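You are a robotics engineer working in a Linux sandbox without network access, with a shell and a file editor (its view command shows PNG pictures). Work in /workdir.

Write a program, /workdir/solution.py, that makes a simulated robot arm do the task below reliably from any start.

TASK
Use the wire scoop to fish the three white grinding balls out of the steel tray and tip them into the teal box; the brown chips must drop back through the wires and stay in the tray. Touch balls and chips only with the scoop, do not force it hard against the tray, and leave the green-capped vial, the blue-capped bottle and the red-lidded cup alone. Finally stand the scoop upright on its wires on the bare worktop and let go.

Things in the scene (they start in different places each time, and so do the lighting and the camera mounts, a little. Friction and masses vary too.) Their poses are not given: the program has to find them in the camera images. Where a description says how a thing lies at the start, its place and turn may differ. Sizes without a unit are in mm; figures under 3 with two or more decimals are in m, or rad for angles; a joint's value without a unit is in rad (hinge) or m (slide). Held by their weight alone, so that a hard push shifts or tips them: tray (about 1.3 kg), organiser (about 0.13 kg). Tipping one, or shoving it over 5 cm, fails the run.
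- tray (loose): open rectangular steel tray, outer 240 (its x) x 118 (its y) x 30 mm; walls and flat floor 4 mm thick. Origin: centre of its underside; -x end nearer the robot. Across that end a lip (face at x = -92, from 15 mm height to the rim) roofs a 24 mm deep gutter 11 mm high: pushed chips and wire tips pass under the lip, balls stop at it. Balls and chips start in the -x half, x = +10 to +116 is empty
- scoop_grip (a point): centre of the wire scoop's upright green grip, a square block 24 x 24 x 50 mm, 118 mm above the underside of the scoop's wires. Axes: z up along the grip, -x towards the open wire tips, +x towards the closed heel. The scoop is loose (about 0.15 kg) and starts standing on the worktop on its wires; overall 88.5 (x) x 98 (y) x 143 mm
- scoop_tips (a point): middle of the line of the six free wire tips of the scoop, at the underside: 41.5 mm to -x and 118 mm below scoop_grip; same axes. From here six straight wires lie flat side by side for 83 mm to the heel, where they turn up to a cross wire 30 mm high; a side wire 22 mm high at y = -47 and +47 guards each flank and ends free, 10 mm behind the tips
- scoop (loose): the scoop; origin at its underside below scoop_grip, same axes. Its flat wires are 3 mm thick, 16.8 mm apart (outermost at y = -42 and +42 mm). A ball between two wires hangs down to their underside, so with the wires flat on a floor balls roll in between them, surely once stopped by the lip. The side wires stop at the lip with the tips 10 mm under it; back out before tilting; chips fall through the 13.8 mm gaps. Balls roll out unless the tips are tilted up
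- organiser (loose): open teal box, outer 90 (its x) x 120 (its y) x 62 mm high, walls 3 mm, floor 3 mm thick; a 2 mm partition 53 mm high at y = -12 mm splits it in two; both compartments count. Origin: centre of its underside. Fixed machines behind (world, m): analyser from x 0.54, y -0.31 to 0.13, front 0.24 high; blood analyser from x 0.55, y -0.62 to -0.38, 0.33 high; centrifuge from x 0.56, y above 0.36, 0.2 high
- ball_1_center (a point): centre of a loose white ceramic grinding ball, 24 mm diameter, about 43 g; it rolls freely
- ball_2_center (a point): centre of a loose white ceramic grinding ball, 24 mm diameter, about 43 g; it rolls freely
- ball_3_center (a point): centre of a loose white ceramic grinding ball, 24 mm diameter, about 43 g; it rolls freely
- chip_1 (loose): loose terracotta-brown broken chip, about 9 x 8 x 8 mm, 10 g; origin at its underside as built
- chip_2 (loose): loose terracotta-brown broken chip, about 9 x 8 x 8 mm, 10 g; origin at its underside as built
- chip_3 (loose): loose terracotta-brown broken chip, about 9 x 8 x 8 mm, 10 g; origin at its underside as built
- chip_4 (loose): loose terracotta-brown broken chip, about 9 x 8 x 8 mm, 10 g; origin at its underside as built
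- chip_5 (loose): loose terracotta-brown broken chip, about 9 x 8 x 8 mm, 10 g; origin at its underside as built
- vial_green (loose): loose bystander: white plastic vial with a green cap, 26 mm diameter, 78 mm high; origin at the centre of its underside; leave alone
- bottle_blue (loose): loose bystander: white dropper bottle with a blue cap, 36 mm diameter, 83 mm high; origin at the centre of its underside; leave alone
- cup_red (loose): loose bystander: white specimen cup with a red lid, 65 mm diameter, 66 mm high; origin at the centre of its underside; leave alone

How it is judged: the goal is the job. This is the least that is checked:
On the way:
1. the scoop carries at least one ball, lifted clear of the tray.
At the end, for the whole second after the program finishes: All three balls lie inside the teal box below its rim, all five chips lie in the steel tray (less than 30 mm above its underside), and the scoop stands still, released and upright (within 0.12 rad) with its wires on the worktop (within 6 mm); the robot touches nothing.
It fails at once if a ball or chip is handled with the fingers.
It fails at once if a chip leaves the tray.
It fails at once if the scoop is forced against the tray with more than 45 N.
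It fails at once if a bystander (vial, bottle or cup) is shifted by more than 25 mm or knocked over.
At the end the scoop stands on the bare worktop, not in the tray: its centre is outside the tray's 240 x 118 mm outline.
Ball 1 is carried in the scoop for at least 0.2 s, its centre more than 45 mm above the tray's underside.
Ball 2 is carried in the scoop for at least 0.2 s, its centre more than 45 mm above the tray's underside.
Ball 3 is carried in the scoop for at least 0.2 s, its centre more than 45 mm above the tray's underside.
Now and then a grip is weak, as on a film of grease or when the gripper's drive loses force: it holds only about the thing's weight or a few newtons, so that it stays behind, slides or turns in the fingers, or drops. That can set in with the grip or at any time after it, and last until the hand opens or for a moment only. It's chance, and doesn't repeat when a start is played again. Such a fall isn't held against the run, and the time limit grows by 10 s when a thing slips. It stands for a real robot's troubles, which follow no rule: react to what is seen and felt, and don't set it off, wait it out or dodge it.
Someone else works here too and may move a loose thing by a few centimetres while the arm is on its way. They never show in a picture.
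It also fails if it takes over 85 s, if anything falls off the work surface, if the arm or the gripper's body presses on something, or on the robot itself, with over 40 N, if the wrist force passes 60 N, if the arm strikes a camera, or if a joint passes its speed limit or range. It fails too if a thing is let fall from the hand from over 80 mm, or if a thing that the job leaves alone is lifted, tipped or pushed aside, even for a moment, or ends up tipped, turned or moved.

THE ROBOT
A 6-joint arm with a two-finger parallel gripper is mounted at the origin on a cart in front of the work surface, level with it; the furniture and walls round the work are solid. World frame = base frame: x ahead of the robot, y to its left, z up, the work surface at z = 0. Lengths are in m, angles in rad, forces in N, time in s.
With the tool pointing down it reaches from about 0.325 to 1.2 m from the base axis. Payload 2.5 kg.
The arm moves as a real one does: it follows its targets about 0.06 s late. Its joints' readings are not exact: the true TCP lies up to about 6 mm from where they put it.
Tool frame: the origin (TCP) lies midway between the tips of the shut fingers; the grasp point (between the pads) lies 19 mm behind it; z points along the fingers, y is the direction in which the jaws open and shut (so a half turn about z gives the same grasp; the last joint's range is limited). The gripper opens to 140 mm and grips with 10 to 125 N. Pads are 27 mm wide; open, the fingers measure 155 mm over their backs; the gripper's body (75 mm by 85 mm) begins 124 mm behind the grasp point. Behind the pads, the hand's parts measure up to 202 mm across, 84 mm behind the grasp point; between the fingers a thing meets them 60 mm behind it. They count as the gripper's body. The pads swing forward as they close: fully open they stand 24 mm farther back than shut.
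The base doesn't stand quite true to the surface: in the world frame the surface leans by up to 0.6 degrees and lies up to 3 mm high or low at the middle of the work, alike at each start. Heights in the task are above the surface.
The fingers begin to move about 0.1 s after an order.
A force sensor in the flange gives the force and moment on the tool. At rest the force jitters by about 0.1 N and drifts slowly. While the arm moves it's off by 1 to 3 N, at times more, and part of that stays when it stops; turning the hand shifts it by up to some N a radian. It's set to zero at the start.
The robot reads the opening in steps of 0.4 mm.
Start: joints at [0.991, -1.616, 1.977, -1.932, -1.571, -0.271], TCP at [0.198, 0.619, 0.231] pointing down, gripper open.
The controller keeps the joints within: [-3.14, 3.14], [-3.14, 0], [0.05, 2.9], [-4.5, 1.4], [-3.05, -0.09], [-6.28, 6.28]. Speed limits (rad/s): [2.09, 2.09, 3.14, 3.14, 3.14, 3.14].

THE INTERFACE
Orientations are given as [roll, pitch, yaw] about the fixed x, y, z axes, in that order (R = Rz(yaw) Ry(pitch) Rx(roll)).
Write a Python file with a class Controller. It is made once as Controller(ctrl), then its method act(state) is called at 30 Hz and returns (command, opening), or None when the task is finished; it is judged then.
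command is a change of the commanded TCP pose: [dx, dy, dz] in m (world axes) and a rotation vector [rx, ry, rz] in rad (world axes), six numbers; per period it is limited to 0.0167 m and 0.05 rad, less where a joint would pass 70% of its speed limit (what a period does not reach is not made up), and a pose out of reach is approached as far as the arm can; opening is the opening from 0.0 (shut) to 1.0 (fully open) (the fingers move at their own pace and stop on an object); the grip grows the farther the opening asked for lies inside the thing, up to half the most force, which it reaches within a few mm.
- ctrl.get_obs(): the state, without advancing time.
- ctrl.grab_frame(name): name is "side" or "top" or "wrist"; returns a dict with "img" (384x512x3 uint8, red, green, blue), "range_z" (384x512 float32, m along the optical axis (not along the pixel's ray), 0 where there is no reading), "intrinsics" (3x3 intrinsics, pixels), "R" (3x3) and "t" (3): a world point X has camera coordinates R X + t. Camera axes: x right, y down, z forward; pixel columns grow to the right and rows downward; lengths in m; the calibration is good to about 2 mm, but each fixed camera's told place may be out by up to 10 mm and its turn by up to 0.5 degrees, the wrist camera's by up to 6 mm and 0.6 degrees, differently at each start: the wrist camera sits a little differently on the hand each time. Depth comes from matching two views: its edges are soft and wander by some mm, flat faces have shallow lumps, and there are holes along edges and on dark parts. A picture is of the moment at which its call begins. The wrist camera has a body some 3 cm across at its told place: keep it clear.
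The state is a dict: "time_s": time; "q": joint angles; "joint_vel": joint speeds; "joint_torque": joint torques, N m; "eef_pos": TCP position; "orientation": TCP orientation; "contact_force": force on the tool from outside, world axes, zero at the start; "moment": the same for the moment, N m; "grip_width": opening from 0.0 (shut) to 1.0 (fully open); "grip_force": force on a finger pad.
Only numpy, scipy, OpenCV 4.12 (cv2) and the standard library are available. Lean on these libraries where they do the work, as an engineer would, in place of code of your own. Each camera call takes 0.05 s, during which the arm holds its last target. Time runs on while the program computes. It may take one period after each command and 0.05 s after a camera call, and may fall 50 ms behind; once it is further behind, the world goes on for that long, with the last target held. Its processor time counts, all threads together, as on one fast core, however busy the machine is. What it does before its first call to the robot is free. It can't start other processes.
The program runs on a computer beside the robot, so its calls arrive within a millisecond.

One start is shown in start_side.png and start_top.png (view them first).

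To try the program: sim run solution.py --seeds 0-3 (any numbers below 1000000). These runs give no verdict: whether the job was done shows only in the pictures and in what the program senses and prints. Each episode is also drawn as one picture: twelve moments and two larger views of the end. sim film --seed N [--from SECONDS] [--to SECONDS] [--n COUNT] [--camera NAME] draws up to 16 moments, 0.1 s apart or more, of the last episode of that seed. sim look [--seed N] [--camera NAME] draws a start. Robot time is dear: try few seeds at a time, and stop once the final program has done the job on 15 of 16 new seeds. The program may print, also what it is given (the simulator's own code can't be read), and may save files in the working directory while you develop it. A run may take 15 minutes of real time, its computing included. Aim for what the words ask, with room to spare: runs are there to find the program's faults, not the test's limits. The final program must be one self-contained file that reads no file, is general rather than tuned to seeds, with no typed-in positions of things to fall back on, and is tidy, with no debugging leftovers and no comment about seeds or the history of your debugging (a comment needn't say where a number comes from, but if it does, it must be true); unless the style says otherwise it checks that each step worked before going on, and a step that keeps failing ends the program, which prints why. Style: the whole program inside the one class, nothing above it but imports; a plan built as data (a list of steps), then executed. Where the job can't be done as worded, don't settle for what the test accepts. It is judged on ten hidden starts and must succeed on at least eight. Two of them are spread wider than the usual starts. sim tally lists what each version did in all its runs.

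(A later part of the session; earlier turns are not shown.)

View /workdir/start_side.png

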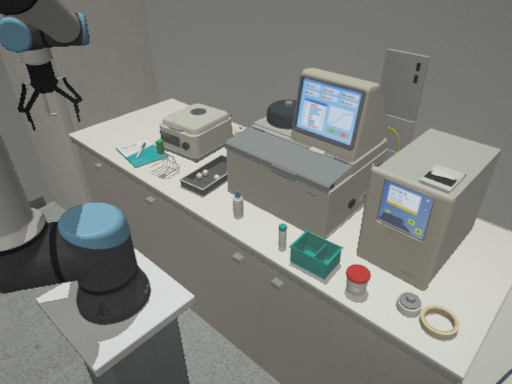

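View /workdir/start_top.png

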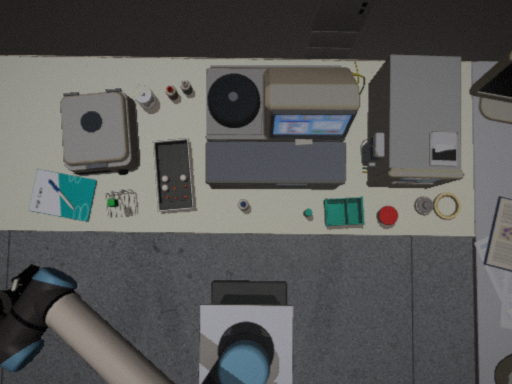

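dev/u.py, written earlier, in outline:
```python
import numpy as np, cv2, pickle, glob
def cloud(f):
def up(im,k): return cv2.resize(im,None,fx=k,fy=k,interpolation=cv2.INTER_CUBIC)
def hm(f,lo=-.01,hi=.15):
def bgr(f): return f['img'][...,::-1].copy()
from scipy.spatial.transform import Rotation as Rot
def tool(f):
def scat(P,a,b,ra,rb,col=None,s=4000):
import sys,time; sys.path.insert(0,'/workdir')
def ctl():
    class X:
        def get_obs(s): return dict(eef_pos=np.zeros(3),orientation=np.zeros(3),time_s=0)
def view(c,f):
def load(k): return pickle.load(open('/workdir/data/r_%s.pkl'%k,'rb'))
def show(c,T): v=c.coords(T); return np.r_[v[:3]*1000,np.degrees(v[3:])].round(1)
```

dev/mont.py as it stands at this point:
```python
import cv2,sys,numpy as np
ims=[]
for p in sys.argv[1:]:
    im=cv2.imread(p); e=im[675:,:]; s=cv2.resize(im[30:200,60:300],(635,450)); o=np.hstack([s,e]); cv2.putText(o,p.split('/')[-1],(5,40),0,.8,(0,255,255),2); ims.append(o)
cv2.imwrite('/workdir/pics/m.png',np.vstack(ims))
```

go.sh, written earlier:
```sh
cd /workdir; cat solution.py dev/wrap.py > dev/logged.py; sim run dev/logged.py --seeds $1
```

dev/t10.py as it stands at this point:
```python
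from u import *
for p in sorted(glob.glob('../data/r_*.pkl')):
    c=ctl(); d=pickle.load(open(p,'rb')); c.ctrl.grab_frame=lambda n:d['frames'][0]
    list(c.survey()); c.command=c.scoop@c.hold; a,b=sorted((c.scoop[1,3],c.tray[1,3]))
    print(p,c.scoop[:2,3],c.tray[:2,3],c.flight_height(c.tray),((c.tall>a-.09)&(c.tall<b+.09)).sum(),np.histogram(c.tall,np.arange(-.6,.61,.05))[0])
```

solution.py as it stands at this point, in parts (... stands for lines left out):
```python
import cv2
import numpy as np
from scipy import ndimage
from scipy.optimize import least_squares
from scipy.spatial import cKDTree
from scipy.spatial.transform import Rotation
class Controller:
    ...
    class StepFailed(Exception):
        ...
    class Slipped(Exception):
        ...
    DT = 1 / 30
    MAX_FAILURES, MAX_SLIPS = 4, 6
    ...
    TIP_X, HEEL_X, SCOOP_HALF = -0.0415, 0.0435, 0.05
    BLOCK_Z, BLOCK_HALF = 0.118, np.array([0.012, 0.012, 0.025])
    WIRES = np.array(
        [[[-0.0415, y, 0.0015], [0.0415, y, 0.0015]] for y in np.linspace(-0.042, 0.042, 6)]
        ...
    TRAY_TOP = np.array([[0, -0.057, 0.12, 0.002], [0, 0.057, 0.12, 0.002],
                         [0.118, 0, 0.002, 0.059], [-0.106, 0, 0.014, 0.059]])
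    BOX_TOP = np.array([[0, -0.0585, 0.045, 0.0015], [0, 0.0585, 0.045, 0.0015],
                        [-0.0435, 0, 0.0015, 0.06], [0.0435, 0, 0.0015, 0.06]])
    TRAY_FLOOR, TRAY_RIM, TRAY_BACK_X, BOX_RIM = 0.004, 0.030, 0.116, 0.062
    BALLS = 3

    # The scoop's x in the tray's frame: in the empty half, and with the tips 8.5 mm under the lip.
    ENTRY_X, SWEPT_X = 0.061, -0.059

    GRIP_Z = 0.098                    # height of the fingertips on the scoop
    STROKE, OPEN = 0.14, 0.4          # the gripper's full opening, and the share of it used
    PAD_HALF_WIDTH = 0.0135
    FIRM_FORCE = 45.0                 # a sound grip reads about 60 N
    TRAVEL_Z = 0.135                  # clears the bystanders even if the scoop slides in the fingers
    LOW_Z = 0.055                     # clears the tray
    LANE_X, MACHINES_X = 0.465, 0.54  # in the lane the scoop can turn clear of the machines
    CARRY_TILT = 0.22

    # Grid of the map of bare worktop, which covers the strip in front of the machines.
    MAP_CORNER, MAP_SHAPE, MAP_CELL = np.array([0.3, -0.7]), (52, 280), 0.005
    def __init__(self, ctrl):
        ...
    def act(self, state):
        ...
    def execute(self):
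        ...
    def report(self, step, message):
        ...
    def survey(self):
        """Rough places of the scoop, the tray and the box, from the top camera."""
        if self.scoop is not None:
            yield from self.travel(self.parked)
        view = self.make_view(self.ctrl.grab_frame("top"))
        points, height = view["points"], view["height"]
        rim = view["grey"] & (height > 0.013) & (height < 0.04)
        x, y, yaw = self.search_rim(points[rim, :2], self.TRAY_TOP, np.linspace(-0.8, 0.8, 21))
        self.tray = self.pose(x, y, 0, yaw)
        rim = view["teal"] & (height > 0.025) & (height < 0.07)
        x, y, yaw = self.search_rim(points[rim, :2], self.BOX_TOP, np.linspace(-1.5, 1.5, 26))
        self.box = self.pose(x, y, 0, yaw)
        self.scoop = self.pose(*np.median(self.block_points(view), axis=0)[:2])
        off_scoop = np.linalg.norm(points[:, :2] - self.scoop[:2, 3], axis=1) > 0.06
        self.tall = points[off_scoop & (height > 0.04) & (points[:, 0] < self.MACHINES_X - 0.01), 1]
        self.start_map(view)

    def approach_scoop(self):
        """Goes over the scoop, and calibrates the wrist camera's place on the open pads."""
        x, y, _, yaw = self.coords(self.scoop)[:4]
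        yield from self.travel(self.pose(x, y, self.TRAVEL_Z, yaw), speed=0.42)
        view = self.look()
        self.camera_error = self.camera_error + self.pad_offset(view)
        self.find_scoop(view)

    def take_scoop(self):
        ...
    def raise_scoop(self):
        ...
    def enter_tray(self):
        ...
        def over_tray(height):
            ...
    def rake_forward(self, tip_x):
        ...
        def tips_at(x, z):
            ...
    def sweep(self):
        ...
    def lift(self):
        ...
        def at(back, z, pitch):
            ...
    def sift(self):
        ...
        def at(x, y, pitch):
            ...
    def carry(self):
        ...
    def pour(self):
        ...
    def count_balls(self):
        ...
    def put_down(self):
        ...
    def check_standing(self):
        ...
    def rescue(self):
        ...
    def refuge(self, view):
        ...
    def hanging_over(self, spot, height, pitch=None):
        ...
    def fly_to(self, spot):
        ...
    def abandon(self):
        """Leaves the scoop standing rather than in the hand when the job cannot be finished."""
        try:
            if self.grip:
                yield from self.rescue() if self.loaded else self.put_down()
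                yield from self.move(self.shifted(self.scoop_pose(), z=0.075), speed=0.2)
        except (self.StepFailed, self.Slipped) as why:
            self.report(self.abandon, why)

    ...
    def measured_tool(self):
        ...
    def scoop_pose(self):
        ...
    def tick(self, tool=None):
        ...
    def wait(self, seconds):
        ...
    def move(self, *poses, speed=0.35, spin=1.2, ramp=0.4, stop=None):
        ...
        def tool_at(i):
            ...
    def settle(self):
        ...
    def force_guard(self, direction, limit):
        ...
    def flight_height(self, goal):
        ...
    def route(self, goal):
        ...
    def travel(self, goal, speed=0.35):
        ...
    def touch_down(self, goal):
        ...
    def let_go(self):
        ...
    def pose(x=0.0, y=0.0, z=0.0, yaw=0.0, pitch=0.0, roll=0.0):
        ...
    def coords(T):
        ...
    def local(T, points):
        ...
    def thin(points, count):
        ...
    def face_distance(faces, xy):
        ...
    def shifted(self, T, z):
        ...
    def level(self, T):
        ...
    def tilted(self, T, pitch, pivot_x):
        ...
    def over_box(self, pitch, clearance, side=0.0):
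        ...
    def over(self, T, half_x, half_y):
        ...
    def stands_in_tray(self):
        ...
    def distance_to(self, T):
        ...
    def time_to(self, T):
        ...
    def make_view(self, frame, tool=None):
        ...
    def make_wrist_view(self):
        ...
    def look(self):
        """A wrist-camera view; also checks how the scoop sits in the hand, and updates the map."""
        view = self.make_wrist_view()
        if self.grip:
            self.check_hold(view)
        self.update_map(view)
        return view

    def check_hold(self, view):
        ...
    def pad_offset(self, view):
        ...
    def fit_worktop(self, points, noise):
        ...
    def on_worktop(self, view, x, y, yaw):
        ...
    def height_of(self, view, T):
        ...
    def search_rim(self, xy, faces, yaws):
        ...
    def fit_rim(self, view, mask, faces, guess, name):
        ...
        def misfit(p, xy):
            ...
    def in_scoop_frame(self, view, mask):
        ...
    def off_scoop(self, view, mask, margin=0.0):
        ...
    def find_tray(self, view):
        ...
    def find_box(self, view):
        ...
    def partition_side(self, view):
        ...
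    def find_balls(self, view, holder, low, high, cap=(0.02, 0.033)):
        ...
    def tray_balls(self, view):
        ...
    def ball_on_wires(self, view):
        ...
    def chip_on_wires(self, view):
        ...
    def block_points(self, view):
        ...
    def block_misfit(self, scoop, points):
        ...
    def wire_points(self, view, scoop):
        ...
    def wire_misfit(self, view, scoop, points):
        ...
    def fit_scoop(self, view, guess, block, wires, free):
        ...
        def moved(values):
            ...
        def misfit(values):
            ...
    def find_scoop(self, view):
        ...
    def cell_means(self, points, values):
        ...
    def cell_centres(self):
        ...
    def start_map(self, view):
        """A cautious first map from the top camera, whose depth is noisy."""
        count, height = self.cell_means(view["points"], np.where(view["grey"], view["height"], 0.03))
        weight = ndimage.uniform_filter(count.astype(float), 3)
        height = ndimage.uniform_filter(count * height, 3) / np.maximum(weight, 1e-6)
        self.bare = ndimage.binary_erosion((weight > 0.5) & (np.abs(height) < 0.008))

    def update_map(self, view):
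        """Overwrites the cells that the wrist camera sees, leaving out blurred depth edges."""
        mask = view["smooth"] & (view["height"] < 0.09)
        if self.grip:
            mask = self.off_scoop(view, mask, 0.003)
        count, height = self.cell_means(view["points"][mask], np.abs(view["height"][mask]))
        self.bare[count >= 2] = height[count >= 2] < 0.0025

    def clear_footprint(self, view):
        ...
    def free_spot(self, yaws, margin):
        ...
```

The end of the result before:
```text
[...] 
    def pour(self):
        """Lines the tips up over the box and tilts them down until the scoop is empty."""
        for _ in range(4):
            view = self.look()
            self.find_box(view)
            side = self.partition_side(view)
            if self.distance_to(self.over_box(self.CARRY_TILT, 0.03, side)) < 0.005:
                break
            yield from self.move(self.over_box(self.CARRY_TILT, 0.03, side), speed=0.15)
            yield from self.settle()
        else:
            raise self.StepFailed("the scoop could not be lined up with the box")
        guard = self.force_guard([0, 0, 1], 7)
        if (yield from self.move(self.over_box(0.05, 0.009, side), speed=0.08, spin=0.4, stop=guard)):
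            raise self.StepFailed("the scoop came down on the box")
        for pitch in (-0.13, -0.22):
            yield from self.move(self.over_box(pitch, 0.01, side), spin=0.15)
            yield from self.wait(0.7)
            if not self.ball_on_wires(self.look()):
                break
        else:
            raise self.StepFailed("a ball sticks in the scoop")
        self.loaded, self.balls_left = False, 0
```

```bash
cd /workdir; python3 - <<'E'
s=open('solution.py').read()
def rep(a,b):
    global s
    assert s.count(a)==1,a
    s=s.replace(a,b)
rep('''        off_scoop = np.linalg.norm(points[:, :2] - self.scoop[:2, 3], axis=1) > 0.06
        self.tall = points[off_scoop & (height > 0.04) & (points[:, 0] < self.MACHINES_X - 0.01), 1]
''','''        self.tall = self.tall_things(view)
''')
rep('''    def update_map(self, view):''','''    def tall_things(self, view):
        """The y of high points in the lane, but for the scoop and its block's smear along the line of sight."""
        points, eye = view["points"], view["camera"][:3, 3]
        points = points[(view["height"] > 0.04) & (points[:, 0] < self.MACHINES_X - 0.01)]
        at_block = eye + (points - eye) * (eye[2] - self.BLOCK_Z) / (eye[2] - points[:, 2:])
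        apart = [np.linalg.norm(p[:, :2] - self.scoop[:2, 3], axis=1) for p in (points, at_block)]
        return points[(apart[0] > 0.055) & (apart[1] > 0.04), 1]

    def update_map(self, view):''')
rep('''        x, y, _, yaw = self.coords(self.scoop)[:4]
        yield from self.travel(self.pose(x''','''        if self.grip:
            yield from self.let_go()
        x, y, _, yaw = self.coords(self.scoop)[:4]
        yield from self.travel(self.pose(x''')
open('solution.py','w').write(s)
E
cd dev; python3 t10.py; python3 - <<'E'
from u import *
for p in sorted(glob.glob('../data/r_*.pkl')):
    d=pickle.load(open(p,'rb')); g=np.array([s['grip_force'] for s,_ in d['trace']]); print(p,np.histogram(g,[1,10,20,30,40,45,50,55,58,60,65])[0])
    if '130589' in p:
        c=ctl(); v=view(c,d['frames'][0])
E
```

```text
../data/r_130589.pkl [ 0.4681 -0.4039] [0.5717 0.2495] 0.135 200 [ 10 193 109   0   0   0  49   0   0   0   0   0  68   3   0   0   0   1   0  26  80   9  48   1]
../data/r_191517.pkl [ 0.4538 -0.2572] [0.5648 0.2431] 0.135 131 [ 11 234  20   0   0   0   0   0  20  18   0  14  79   0   0   0   0   0   0  58 135  29  72   1]
../data/r_197400.pkl [0.4774 0.4089] [0.5361 0.2537] 0.055 0 [  8 146 143   8  61   5  38   0  41   0   0   7  71   0   0   0   0   0   0   0   0   0   0   0]
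../data/r_204757.pkl [0.4758 0.4534] [0.562  0.2674] 0.135 10 [  4 220  47   0   0  60  12  30  39   5   0   0   0  81   0   0   1   0   1   0   7   1   0   0]
../data/r_232173.pkl [0.4726 0.4579] [0.666 0.226] 0.135 61 [ 16 236  28  83  16  40  11  42   0   0   0   0  71  20   0   0   0   0   0   0  50  11   0   0]
../data/r_293610.pkl [0.4851 0.3849] [0.643  0.2617] 0.135 41 [  1 117 187   0  60  38   3  35  32   0   0   1  75   0   0   0   0   1   0   0  36   4   0   0]
../data/r_309740.pkl [ 0.4585 -0.2827] [0.58   0.2425] 0.135 127 [  2 203  81   0   0   0   0   0  44   0   0   0  83   0   0   0   0   0  41  36  50  81   0   0]
../data/r_489108.pkl [0.513  0.4259] [0.6146 0.2721] 0.055 3 [  6 195  77   0   0  71   3  27  44   0   0  11  70   0   0   0   0   0   0   0   3   0   0   0]
../data/r_581938.pkl [0.4572 0.4601] [0.6555 0.2597] 0.055 5 [  1 101 136  72  12   0  37   9  38   0   0   0   0  76   0   0   0   0   0   0   5   0   0   0]
../data/r_130589.pkl [ 1  2  1  0  0  0  0  0  0 71]
../data/r_191517.pkl [ 70   2   1   1   0   0   0   0   0 896]
../data/r_197400.pkl [ 88   3   2   0   0   0   0   0   0 805]
../data/r_204757.pkl [ 1  2  1  0  0  0  0  0  0 57]
../data/r_232173.pkl [ 70   2   1   0   0   0   0   0   0 728]
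../data/r_293610.pkl [  5   2   1   0   1   0   0   0   0 784]
../data/r_309740.pkl [  79    3    3    1    0    0    0    0    0 1033]
../data/r_489108.pkl [  0   0   0   0   0   0   0   0   0 968]
../data/r_581938.pkl [  91    2    1    5    0    0    0    0    0 1101]
```

```bash
cd /workdir/dev; python3 - <<'E'
from u import *
for k in ('232173','293610'):
    c=ctl(); d=load(k); c.ctrl.grab_frame=lambda n:d['frames'][0]; list(c.survey()); v=view(c,d['frames'][0]); P=v['points']
    m=np.isin(P[:,1],c.tall)&(P[:,1]>.3); print(c.scoop[:2,3]); print(np.c_[P[m],v['green'][m]][::4].round(3))
E
```

```text
[0.4726 0.4579]
[[0.307 0.46  0.566 0.   ]
 [0.306 0.453 0.594 0.   ]
 [0.307 0.438 0.609 0.   ]
 [0.305 0.445 0.567 0.   ]
 [0.305 0.446 0.615 0.   ]
 [0.305 0.437 0.616 0.   ]
 [0.304 0.433 0.603 0.   ]
 [0.302 0.437 0.569 0.   ]
 [0.303 0.449 0.613 0.   ]
 [0.303 0.439 0.616 0.   ]
 [0.302 0.43  0.616 0.   ]
 [0.301 0.428 0.6   0.   ]
 [0.3   0.455 0.61  0.   ]
 [0.301 0.441 0.623 0.   ]
 [0.301 0.432 0.622 0.   ]
 [0.3   0.426 0.615 0.   ]]
[0.4851 0.3849]
[[0.305 0.454 0.572 0.   ]
 [0.304 0.453 0.551 0.   ]
 [0.305 0.432 0.621 0.   ]
 [0.304 0.435 0.593 0.   ]
 [0.303 0.441 0.621 0.   ]
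 [0.303 0.431 0.624 0.   ]
 [0.302 0.426 0.615 0.   ]
 [0.3   0.454 0.6   0.   ]
 [0.301 0.432 0.633 0.   ]
 [0.301 0.425 0.627 0.   ]]
```

```bash
cd /workdir; python3 - <<'E'
s=open('solution.py').read()
i=s.index("    def tall_things"); j=s.index("    def update_map"); s=s[:i]+s[j:]
s=s.replace('''        self.tall = self.tall_things(view)
''','''        off_scoop = np.linalg.norm(points[:, :2] - self.scoop[:2, 3], axis=1) > 0.06
        in_lane = points[:, 0] < self.MACHINES_X - 0.01
        self.tall = points[off_scoop & in_lane & (height > 0.04) & (height < 0.1), 1]
''').replace("FIRM_FORCE = 45.0","FIRM_FORCE = 52.0")
open('solution.py','w').write(s)
E
cd dev; python3 t10.py | cut -c1-75; cd ..; sim run solution.py --seeds 100-107; cd dev; F=$(ls -t ../pics/film_* | head -8|sort); python3 mont.py $(echo "$F"|head -4); cp ../pics/m.png ../pics/m1.png;  python3 mont.py $(echo "$F"|tail -4)
```

View /workdir/pics/m1.png

View /workdir/pics/m.png

```text
../data/r_130589.pkl [ 0.4681 -0.4039] [0.5717 0.2495] 0.135 200 [ 10 193 1
../data/r_191517.pkl [ 0.4538 -0.2572] [0.5648 0.2431] 0.135 131 [ 11 234  
../data/r_197400.pkl [0.4774 0.4089] [0.5361 0.2537] 0.055 0 [  8 146 143  
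../data/r_204757.pkl [0.4758 0.4534] [0.562  0.2674] 0.055 2 [  4 220  47  
../data/r_232173.pkl [0.4726 0.4579] [0.666 0.226] 0.055 0 [ 16 236  28  83
../data/r_293610.pkl [0.4851 0.3849] [0.643  0.2617] 0.055 1 [  1 117 187  
../data/r_309740.pkl [ 0.4585 -0.2827] [0.58   0.2425] 0.135 127 [  2 203  
../data/r_489108.pkl [0.513  0.4259] [0.6146 0.2721] 0.055 0 [  6 195  77  
../data/r_581938.pkl [0.4572 0.4601] [0.6555 0.2597] 0.055 0 [  1 101 136  
seed 100: ran (36.35 s)
  peaks (forces smoothed over 0.04 s; joint_speed as a share of its limit): {'wrist_N': 5.46, 'joint_speed': 0.46}
  printed:
    35.0 s: done
seed 101: ran (38.25 s)
  peaks (forces smoothed over 0.04 s; joint_speed as a share of its limit): {'wrist_N': 5.71, 'joint_speed': 0.55}
  printed:
    36.9 s: done
seed 102: ran (39.92 s)
  peaks (forces smoothed over 0.04 s; joint_speed as a share of its limit): {'wrist_N': 4.93, 'joint_speed': 0.56}; upsets: ['scoop was moved 26 mm at 3.2 s']
  printed:
    38.6 s: done
seed 103: ran (39.35 s)
  peaks (forces smoothed over 0.04 s; joint_speed as a share of its limit): {'wrist_N': 5.37, 'joint_speed': 0.57}; upsets: ['scoop was moved 18 mm at 2.9 s']
  printed:
    38.0 s: done
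seed 104: ran (37.93 s)
  peaks (forces smoothed over 0.04 s; joint_speed as a share of its limit): {'wrist_N': 5.16, 'joint_speed': 0.43}
  printed:
    36.6 s: done
seed 105: ran (36.7 s)
  peaks (forces smoothed over 0.04 s; joint_speed as a share of its limit): {'wrist_N': 5.56, 'joint_speed': 0.47}; upsets: ['scoop was moved 29 mm at 3.4 s']
  printed:
    35.4 s: done
seed 106: ran (12.0 s, 0.05 s of it while the program computed)
  peaks (forces smoothed over 0.04 s; joint_speed as a share of its limit): {'wrist_N': 4.1, 'joint_speed': 0.55}
  printed:
    4.7 s, take_scoop: the scoop's grip is not in view
    6.7 s, take_scoop: the scoop's grip is not in view
    8.6 s, take_scoop: the scoop's grip is not in view
    10.7 s, take_scoop: the scoop's grip is not in view
    10.7 s, take_scoop: giving up: this step keeps failing
seed 107: ran (36.22 s)
  peaks (forces smoothed over 0.04 s; joint_speed as a share of its limit): {'wrist_N': 5.35, 'joint_speed': 0.46}
  printed:
    34.9 s: done
seed 100 drawn, picture: /workdir/pics/film_43_100.png
seed 101 drawn, picture: /workdir/pics/film_43_101.png
seed 102 drawn, picture: /workdir/pics/film_43_102.png
seed 103 drawn, picture: /workdir/pics/film_43_103.png
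seed 104 drawn, picture: /workdir/pics/film_43_104.png
seed 105 drawn, picture: /workdir/pics/film_43_105.png
seed 106 drawn, picture: /workdir/pics/film_43_106.png
seed 107 drawn, picture: /workdir/pics/film_43_107.png
8 run
```

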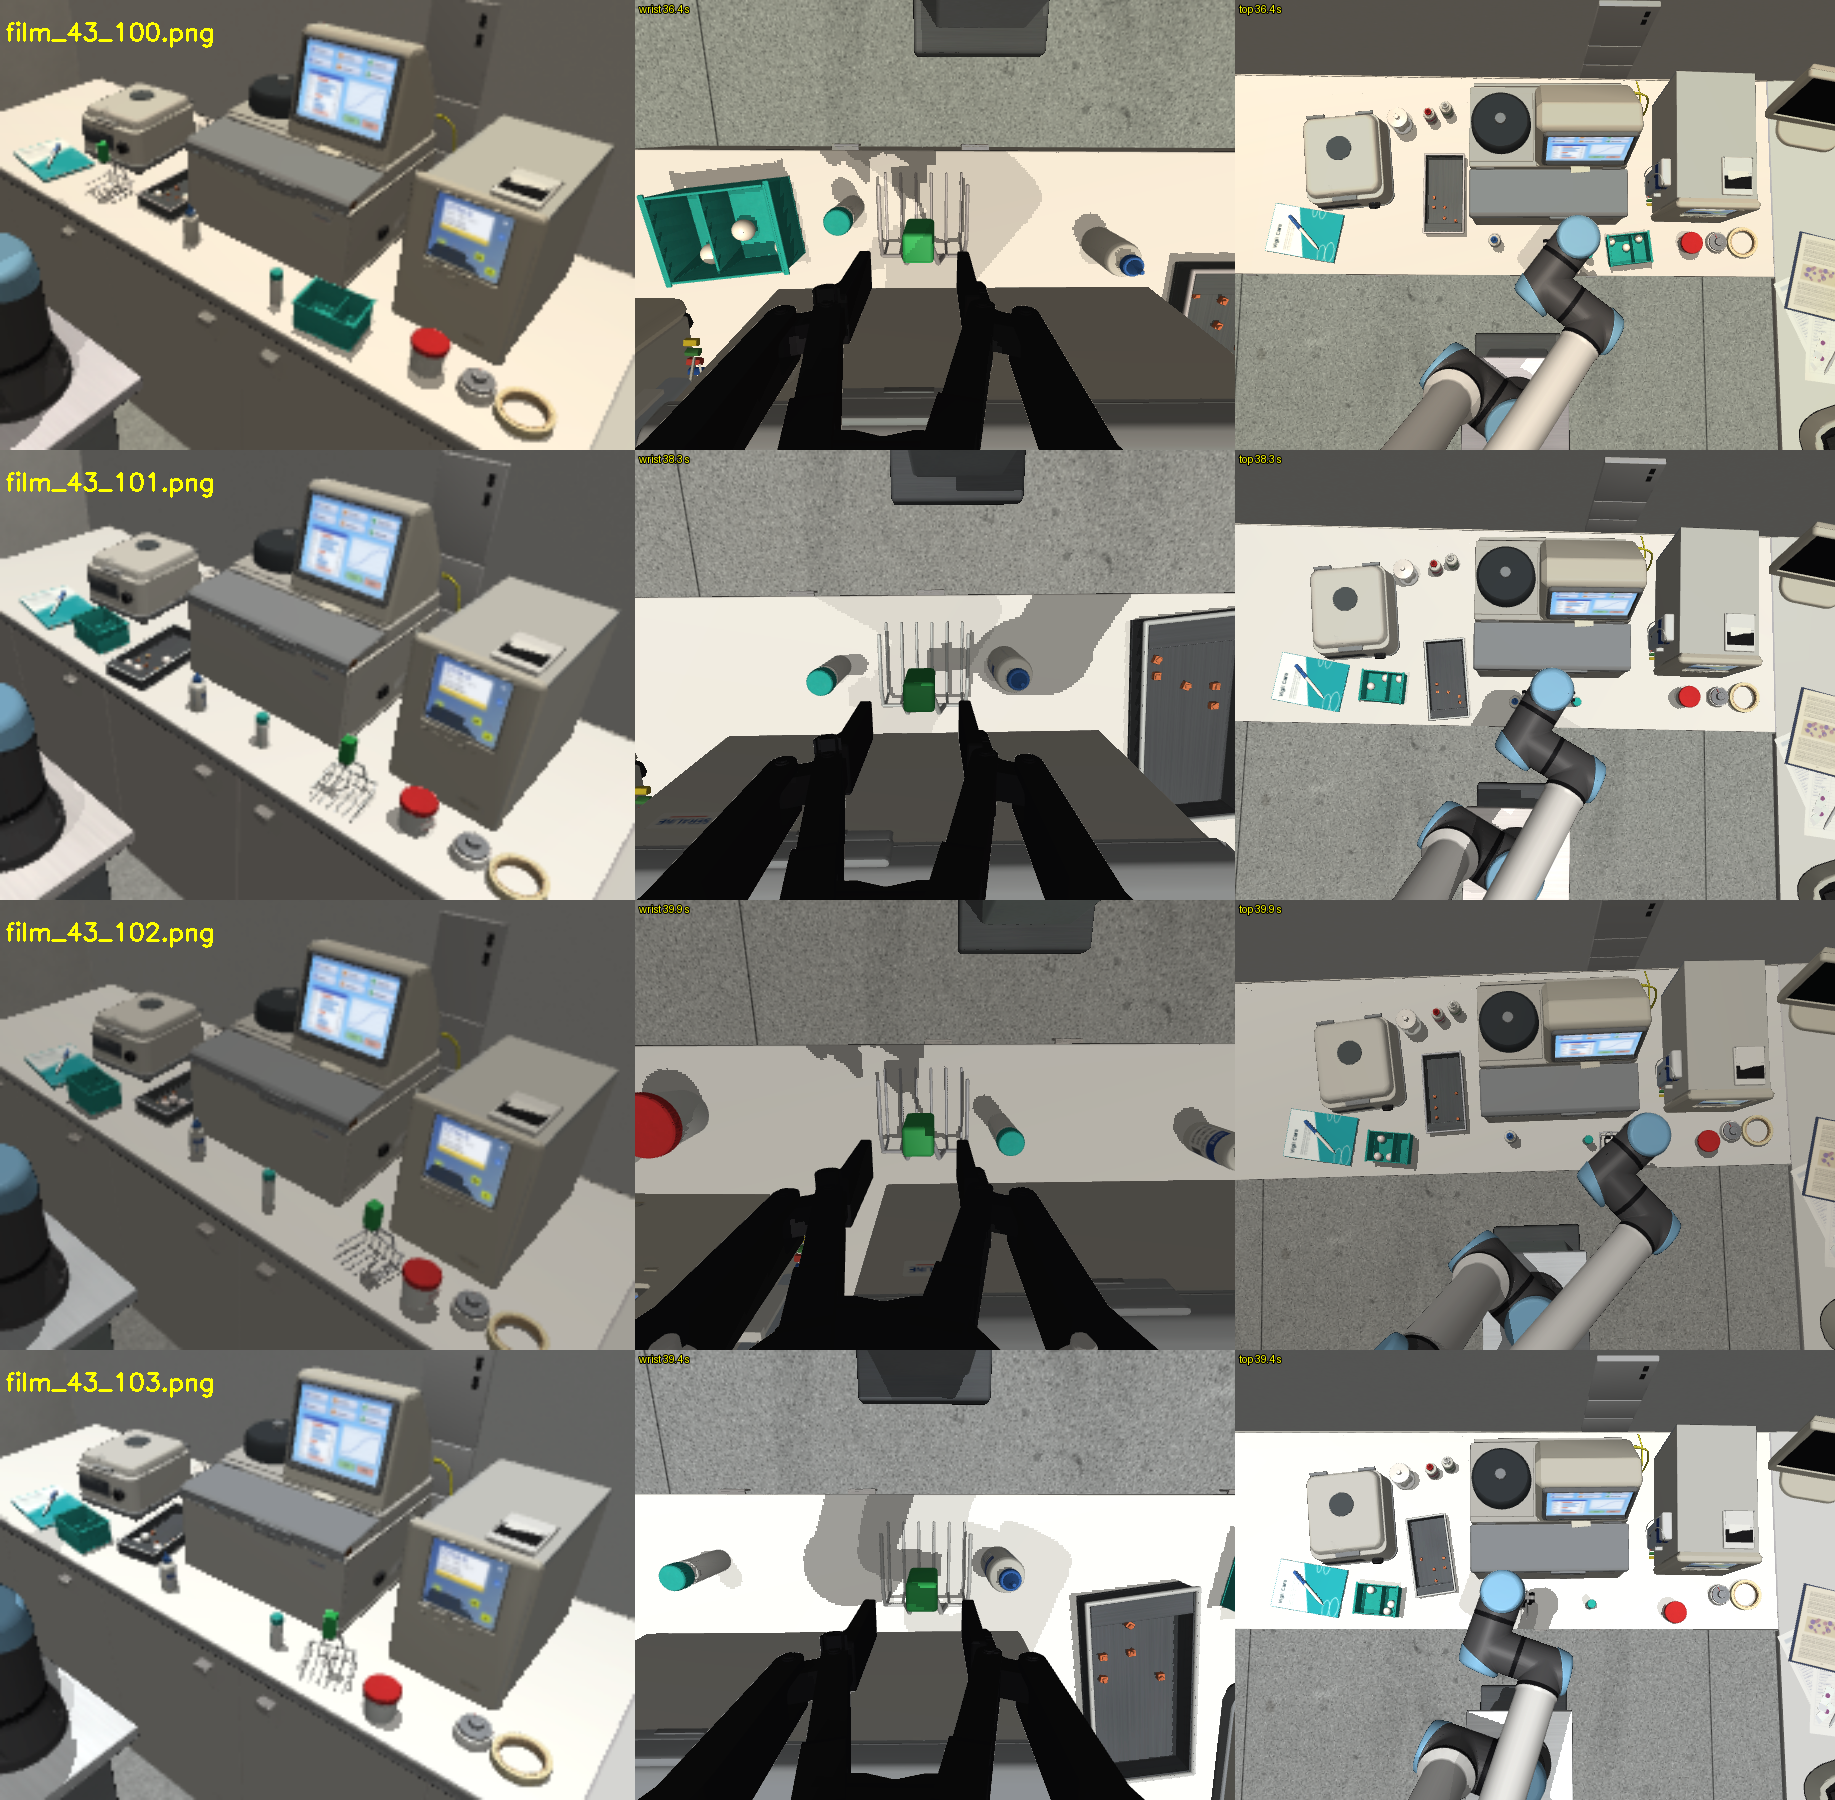

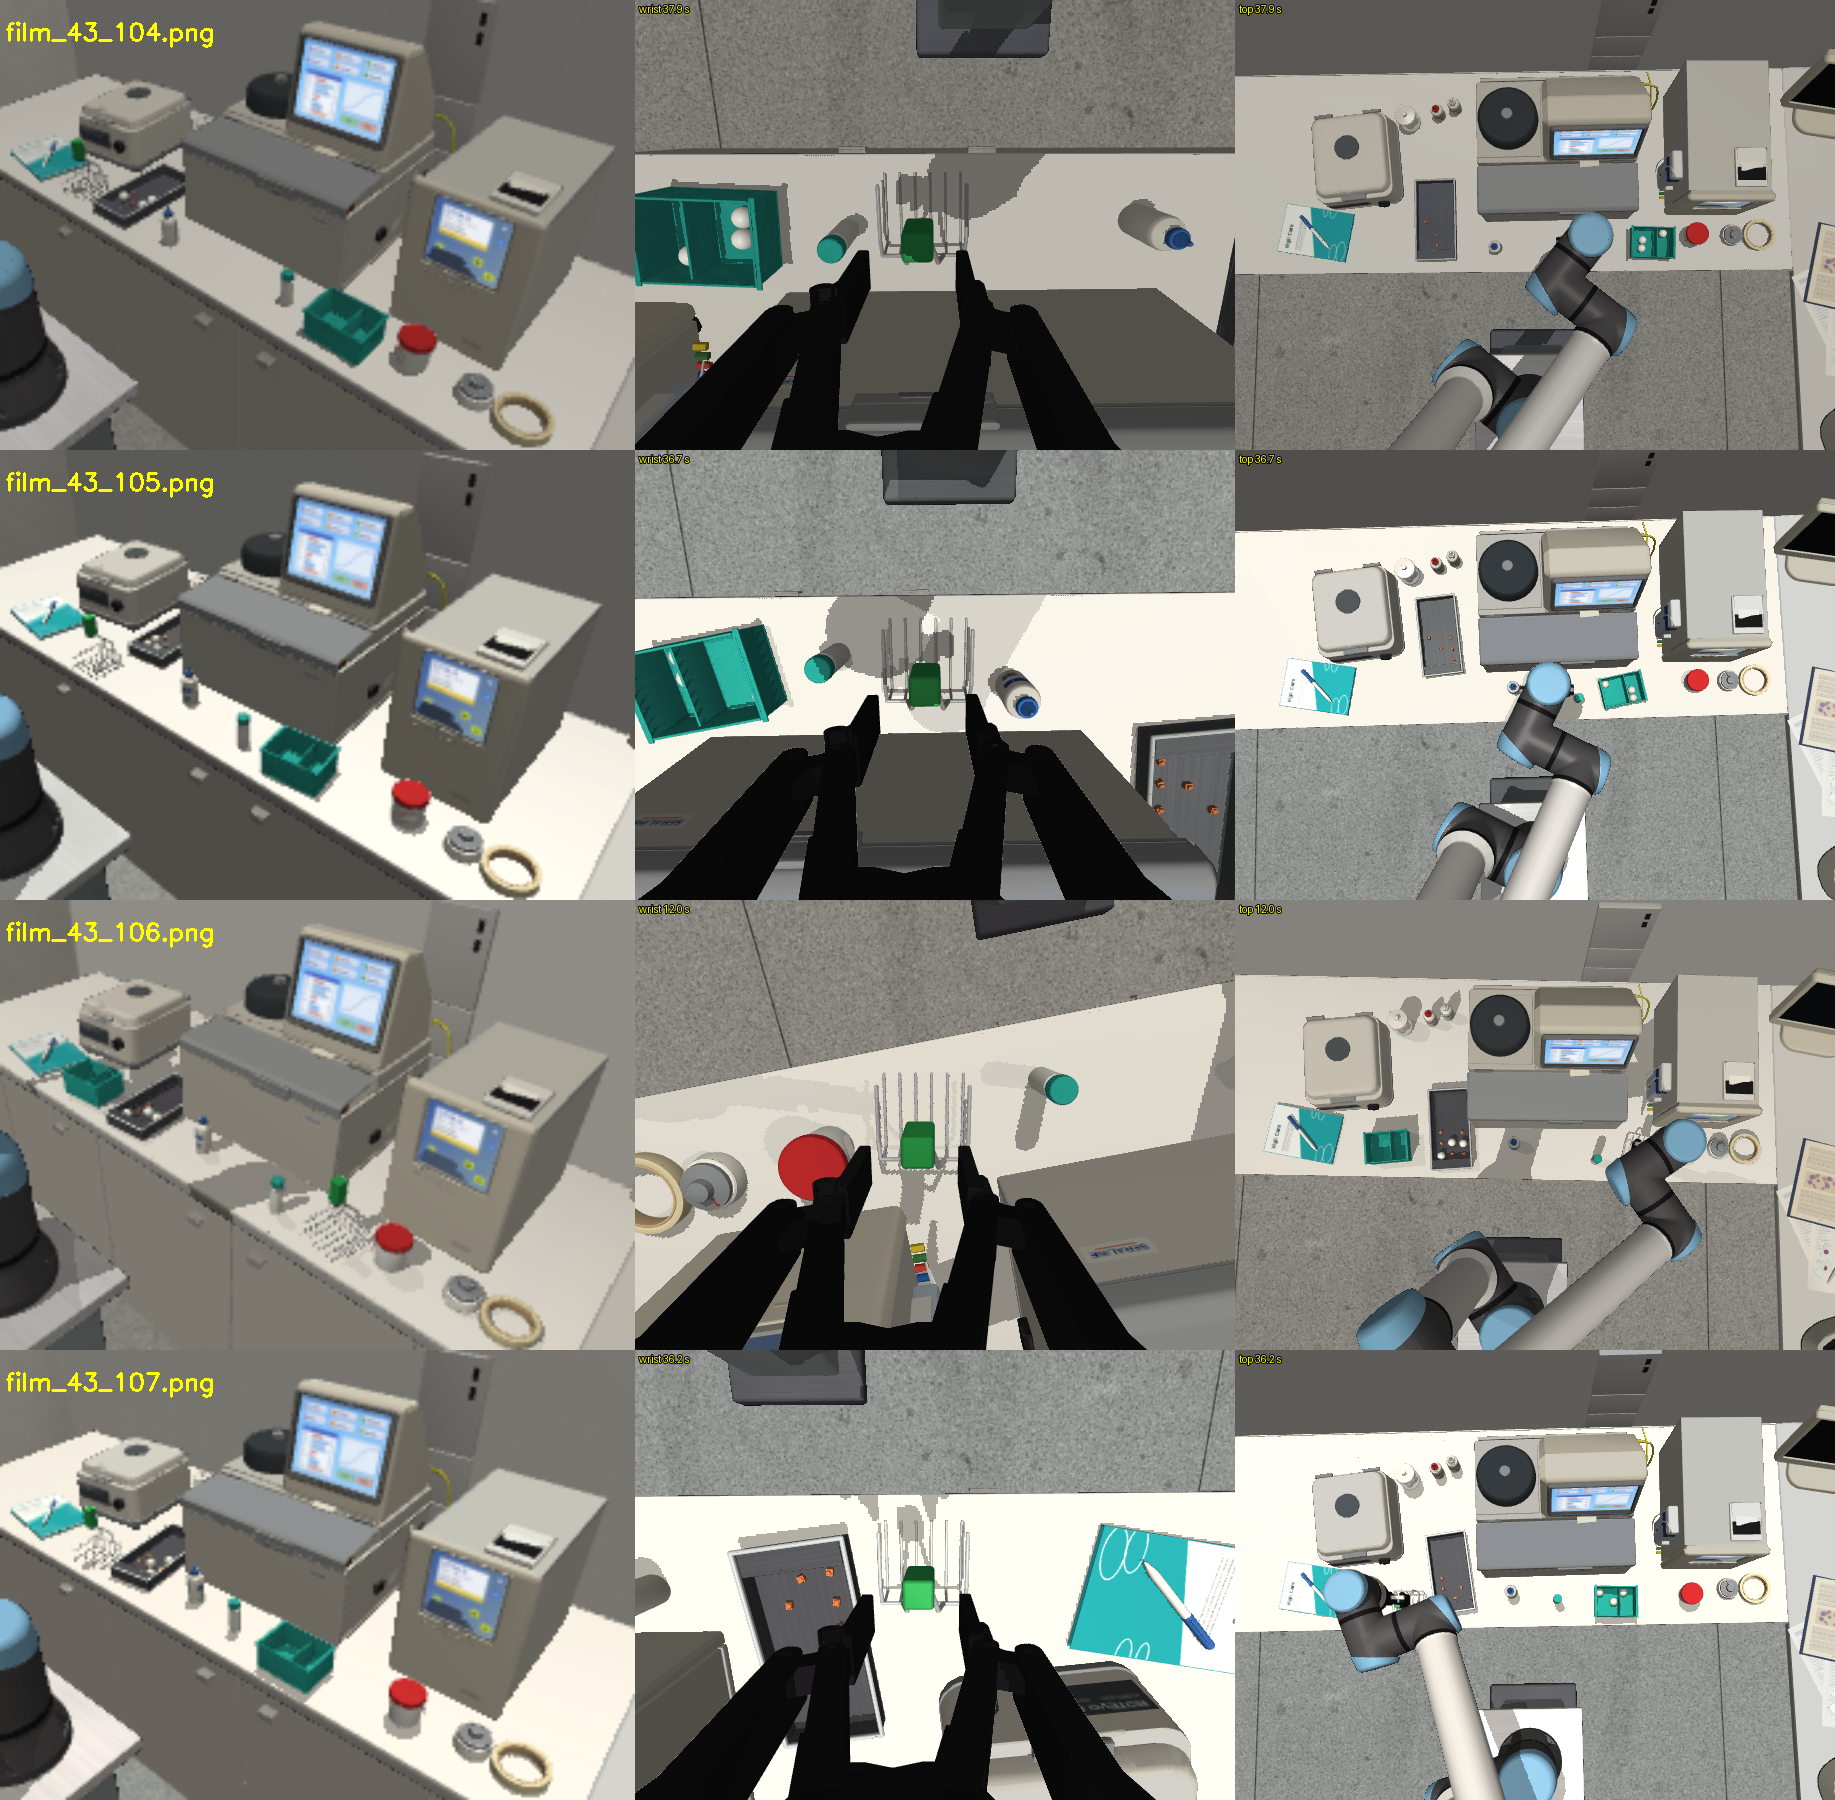

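```bash
cd /workdir; bash dev/go.sh 106; cd dev; cat > t11.py <<'E'
from u import *
import os
p=max(glob.glob('../data/r_*.pkl'),key=os.path.getmtime); d=pickle.load(open(p,'rb')); c=ctl(); print('\n'.join(d['notes'][:12]))
for f in d['frames'][1:4]:
    v=view(c,f); print(v['plane'],v['green'].sum()); hsv=cv2.cvtColor(f['img'],cv2.COLOR_RGB2HSV); print(hsv[195:235:5,240])
cv2.imwrite('../pics/a.png',np.vstack([np.hstack([g(f) for f in d['frames'][1:4]]) for g in (bgr,hm)]))
E
python3 t11.py
```

View /workdir/pics/a.png

```text
seed 106: ran (12.05 s)
  peaks (forces smoothed over 0.04 s; joint_speed as a share of its limit): {'wrist_N': 4.1, 'joint_speed': 0.55}
  printed:
    4.7 s, take_scoop: the scoop's grip is not in view
    6.7 s, take_scoop: the scoop's grip is not in view
    8.7 s, take_scoop: the scoop's grip is not in view
    10.7 s, take_scoop: the scoop's grip is not in view
    10.7 s, take_scoop: giving up: this step keeps failing
    bystander shift px [None, 0.1, 0.1]
    log 690095
seed 106 drawn, picture: /workdir/pics/film_44_106.png
1 run
0.00 STEP survey [197.6, 619.3, 133.2, -107.7, 0.0, 0.0]
0.00 STEP approach_scoop [197.6, 619.3, 133.2, -107.7, 0.0, 0.0]
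3.67    find_scoop [471.4, -369.6, 5.0, -11.0, -0.7, -0.9]
3.67 STEP take_scoop [462.4, -366.2, 135.0, 0.0, 0.0, 0.0]
3.67    find_scoop [472.8, -369.3, 5.0, -11.0, -0.7, -0.9]
4.73 !! take_scoop the scoop's grip is not in view
4.88 STEP approach_scoop [472.3, -368.2, 65.0, -11.0, -0.7, -0.9]
5.65    find_scoop [472.4, -369.0, 5.0, -11.2, -0.6, -0.9]
5.65 STEP take_scoop [472.8, -369.3, 135.0, -11.0, 0.0, 0.0]
5.65    find_scoop [472.3, -368.8, 5.0, -11.4, -0.6, -0.9]
6.72 !! take_scoop the scoop's grip is not in view
6.87 STEP approach_scoop [471.9, -367.7, 65.0, -11.4, -0.6, -0.9]
[ 0.0089 -0.0174 -0.0058] 201
[[ 64  92 130]
 [ 63  80 131]
 [ 61  68 132]
 [ 60  56 132]
 [ 20  14 167]
 [ 15  15 173]
 [ 12  15 168]
 [ 14  15 182]]
[ 0.0083 -0.0173 -0.0054] 200
[[ 64  90 130]
 [ 63  79 132]
 [ 62  68 132]
 [ 61  58 132]
 [ 20  14 168]
 [ 14  16 174]
 [ 13  14 167]
 [ 15  14 181]]
[ 0.0063 -0.0169 -0.0044] 29
[[ 61  61 100]
 [ 60  54 104]
 [ 61  66 124]
 [ 61  61 126]
 [ 60  58 124]
 [ 61  61 122]
 [ 63  72 120]
 [ 57  39 119]]
```

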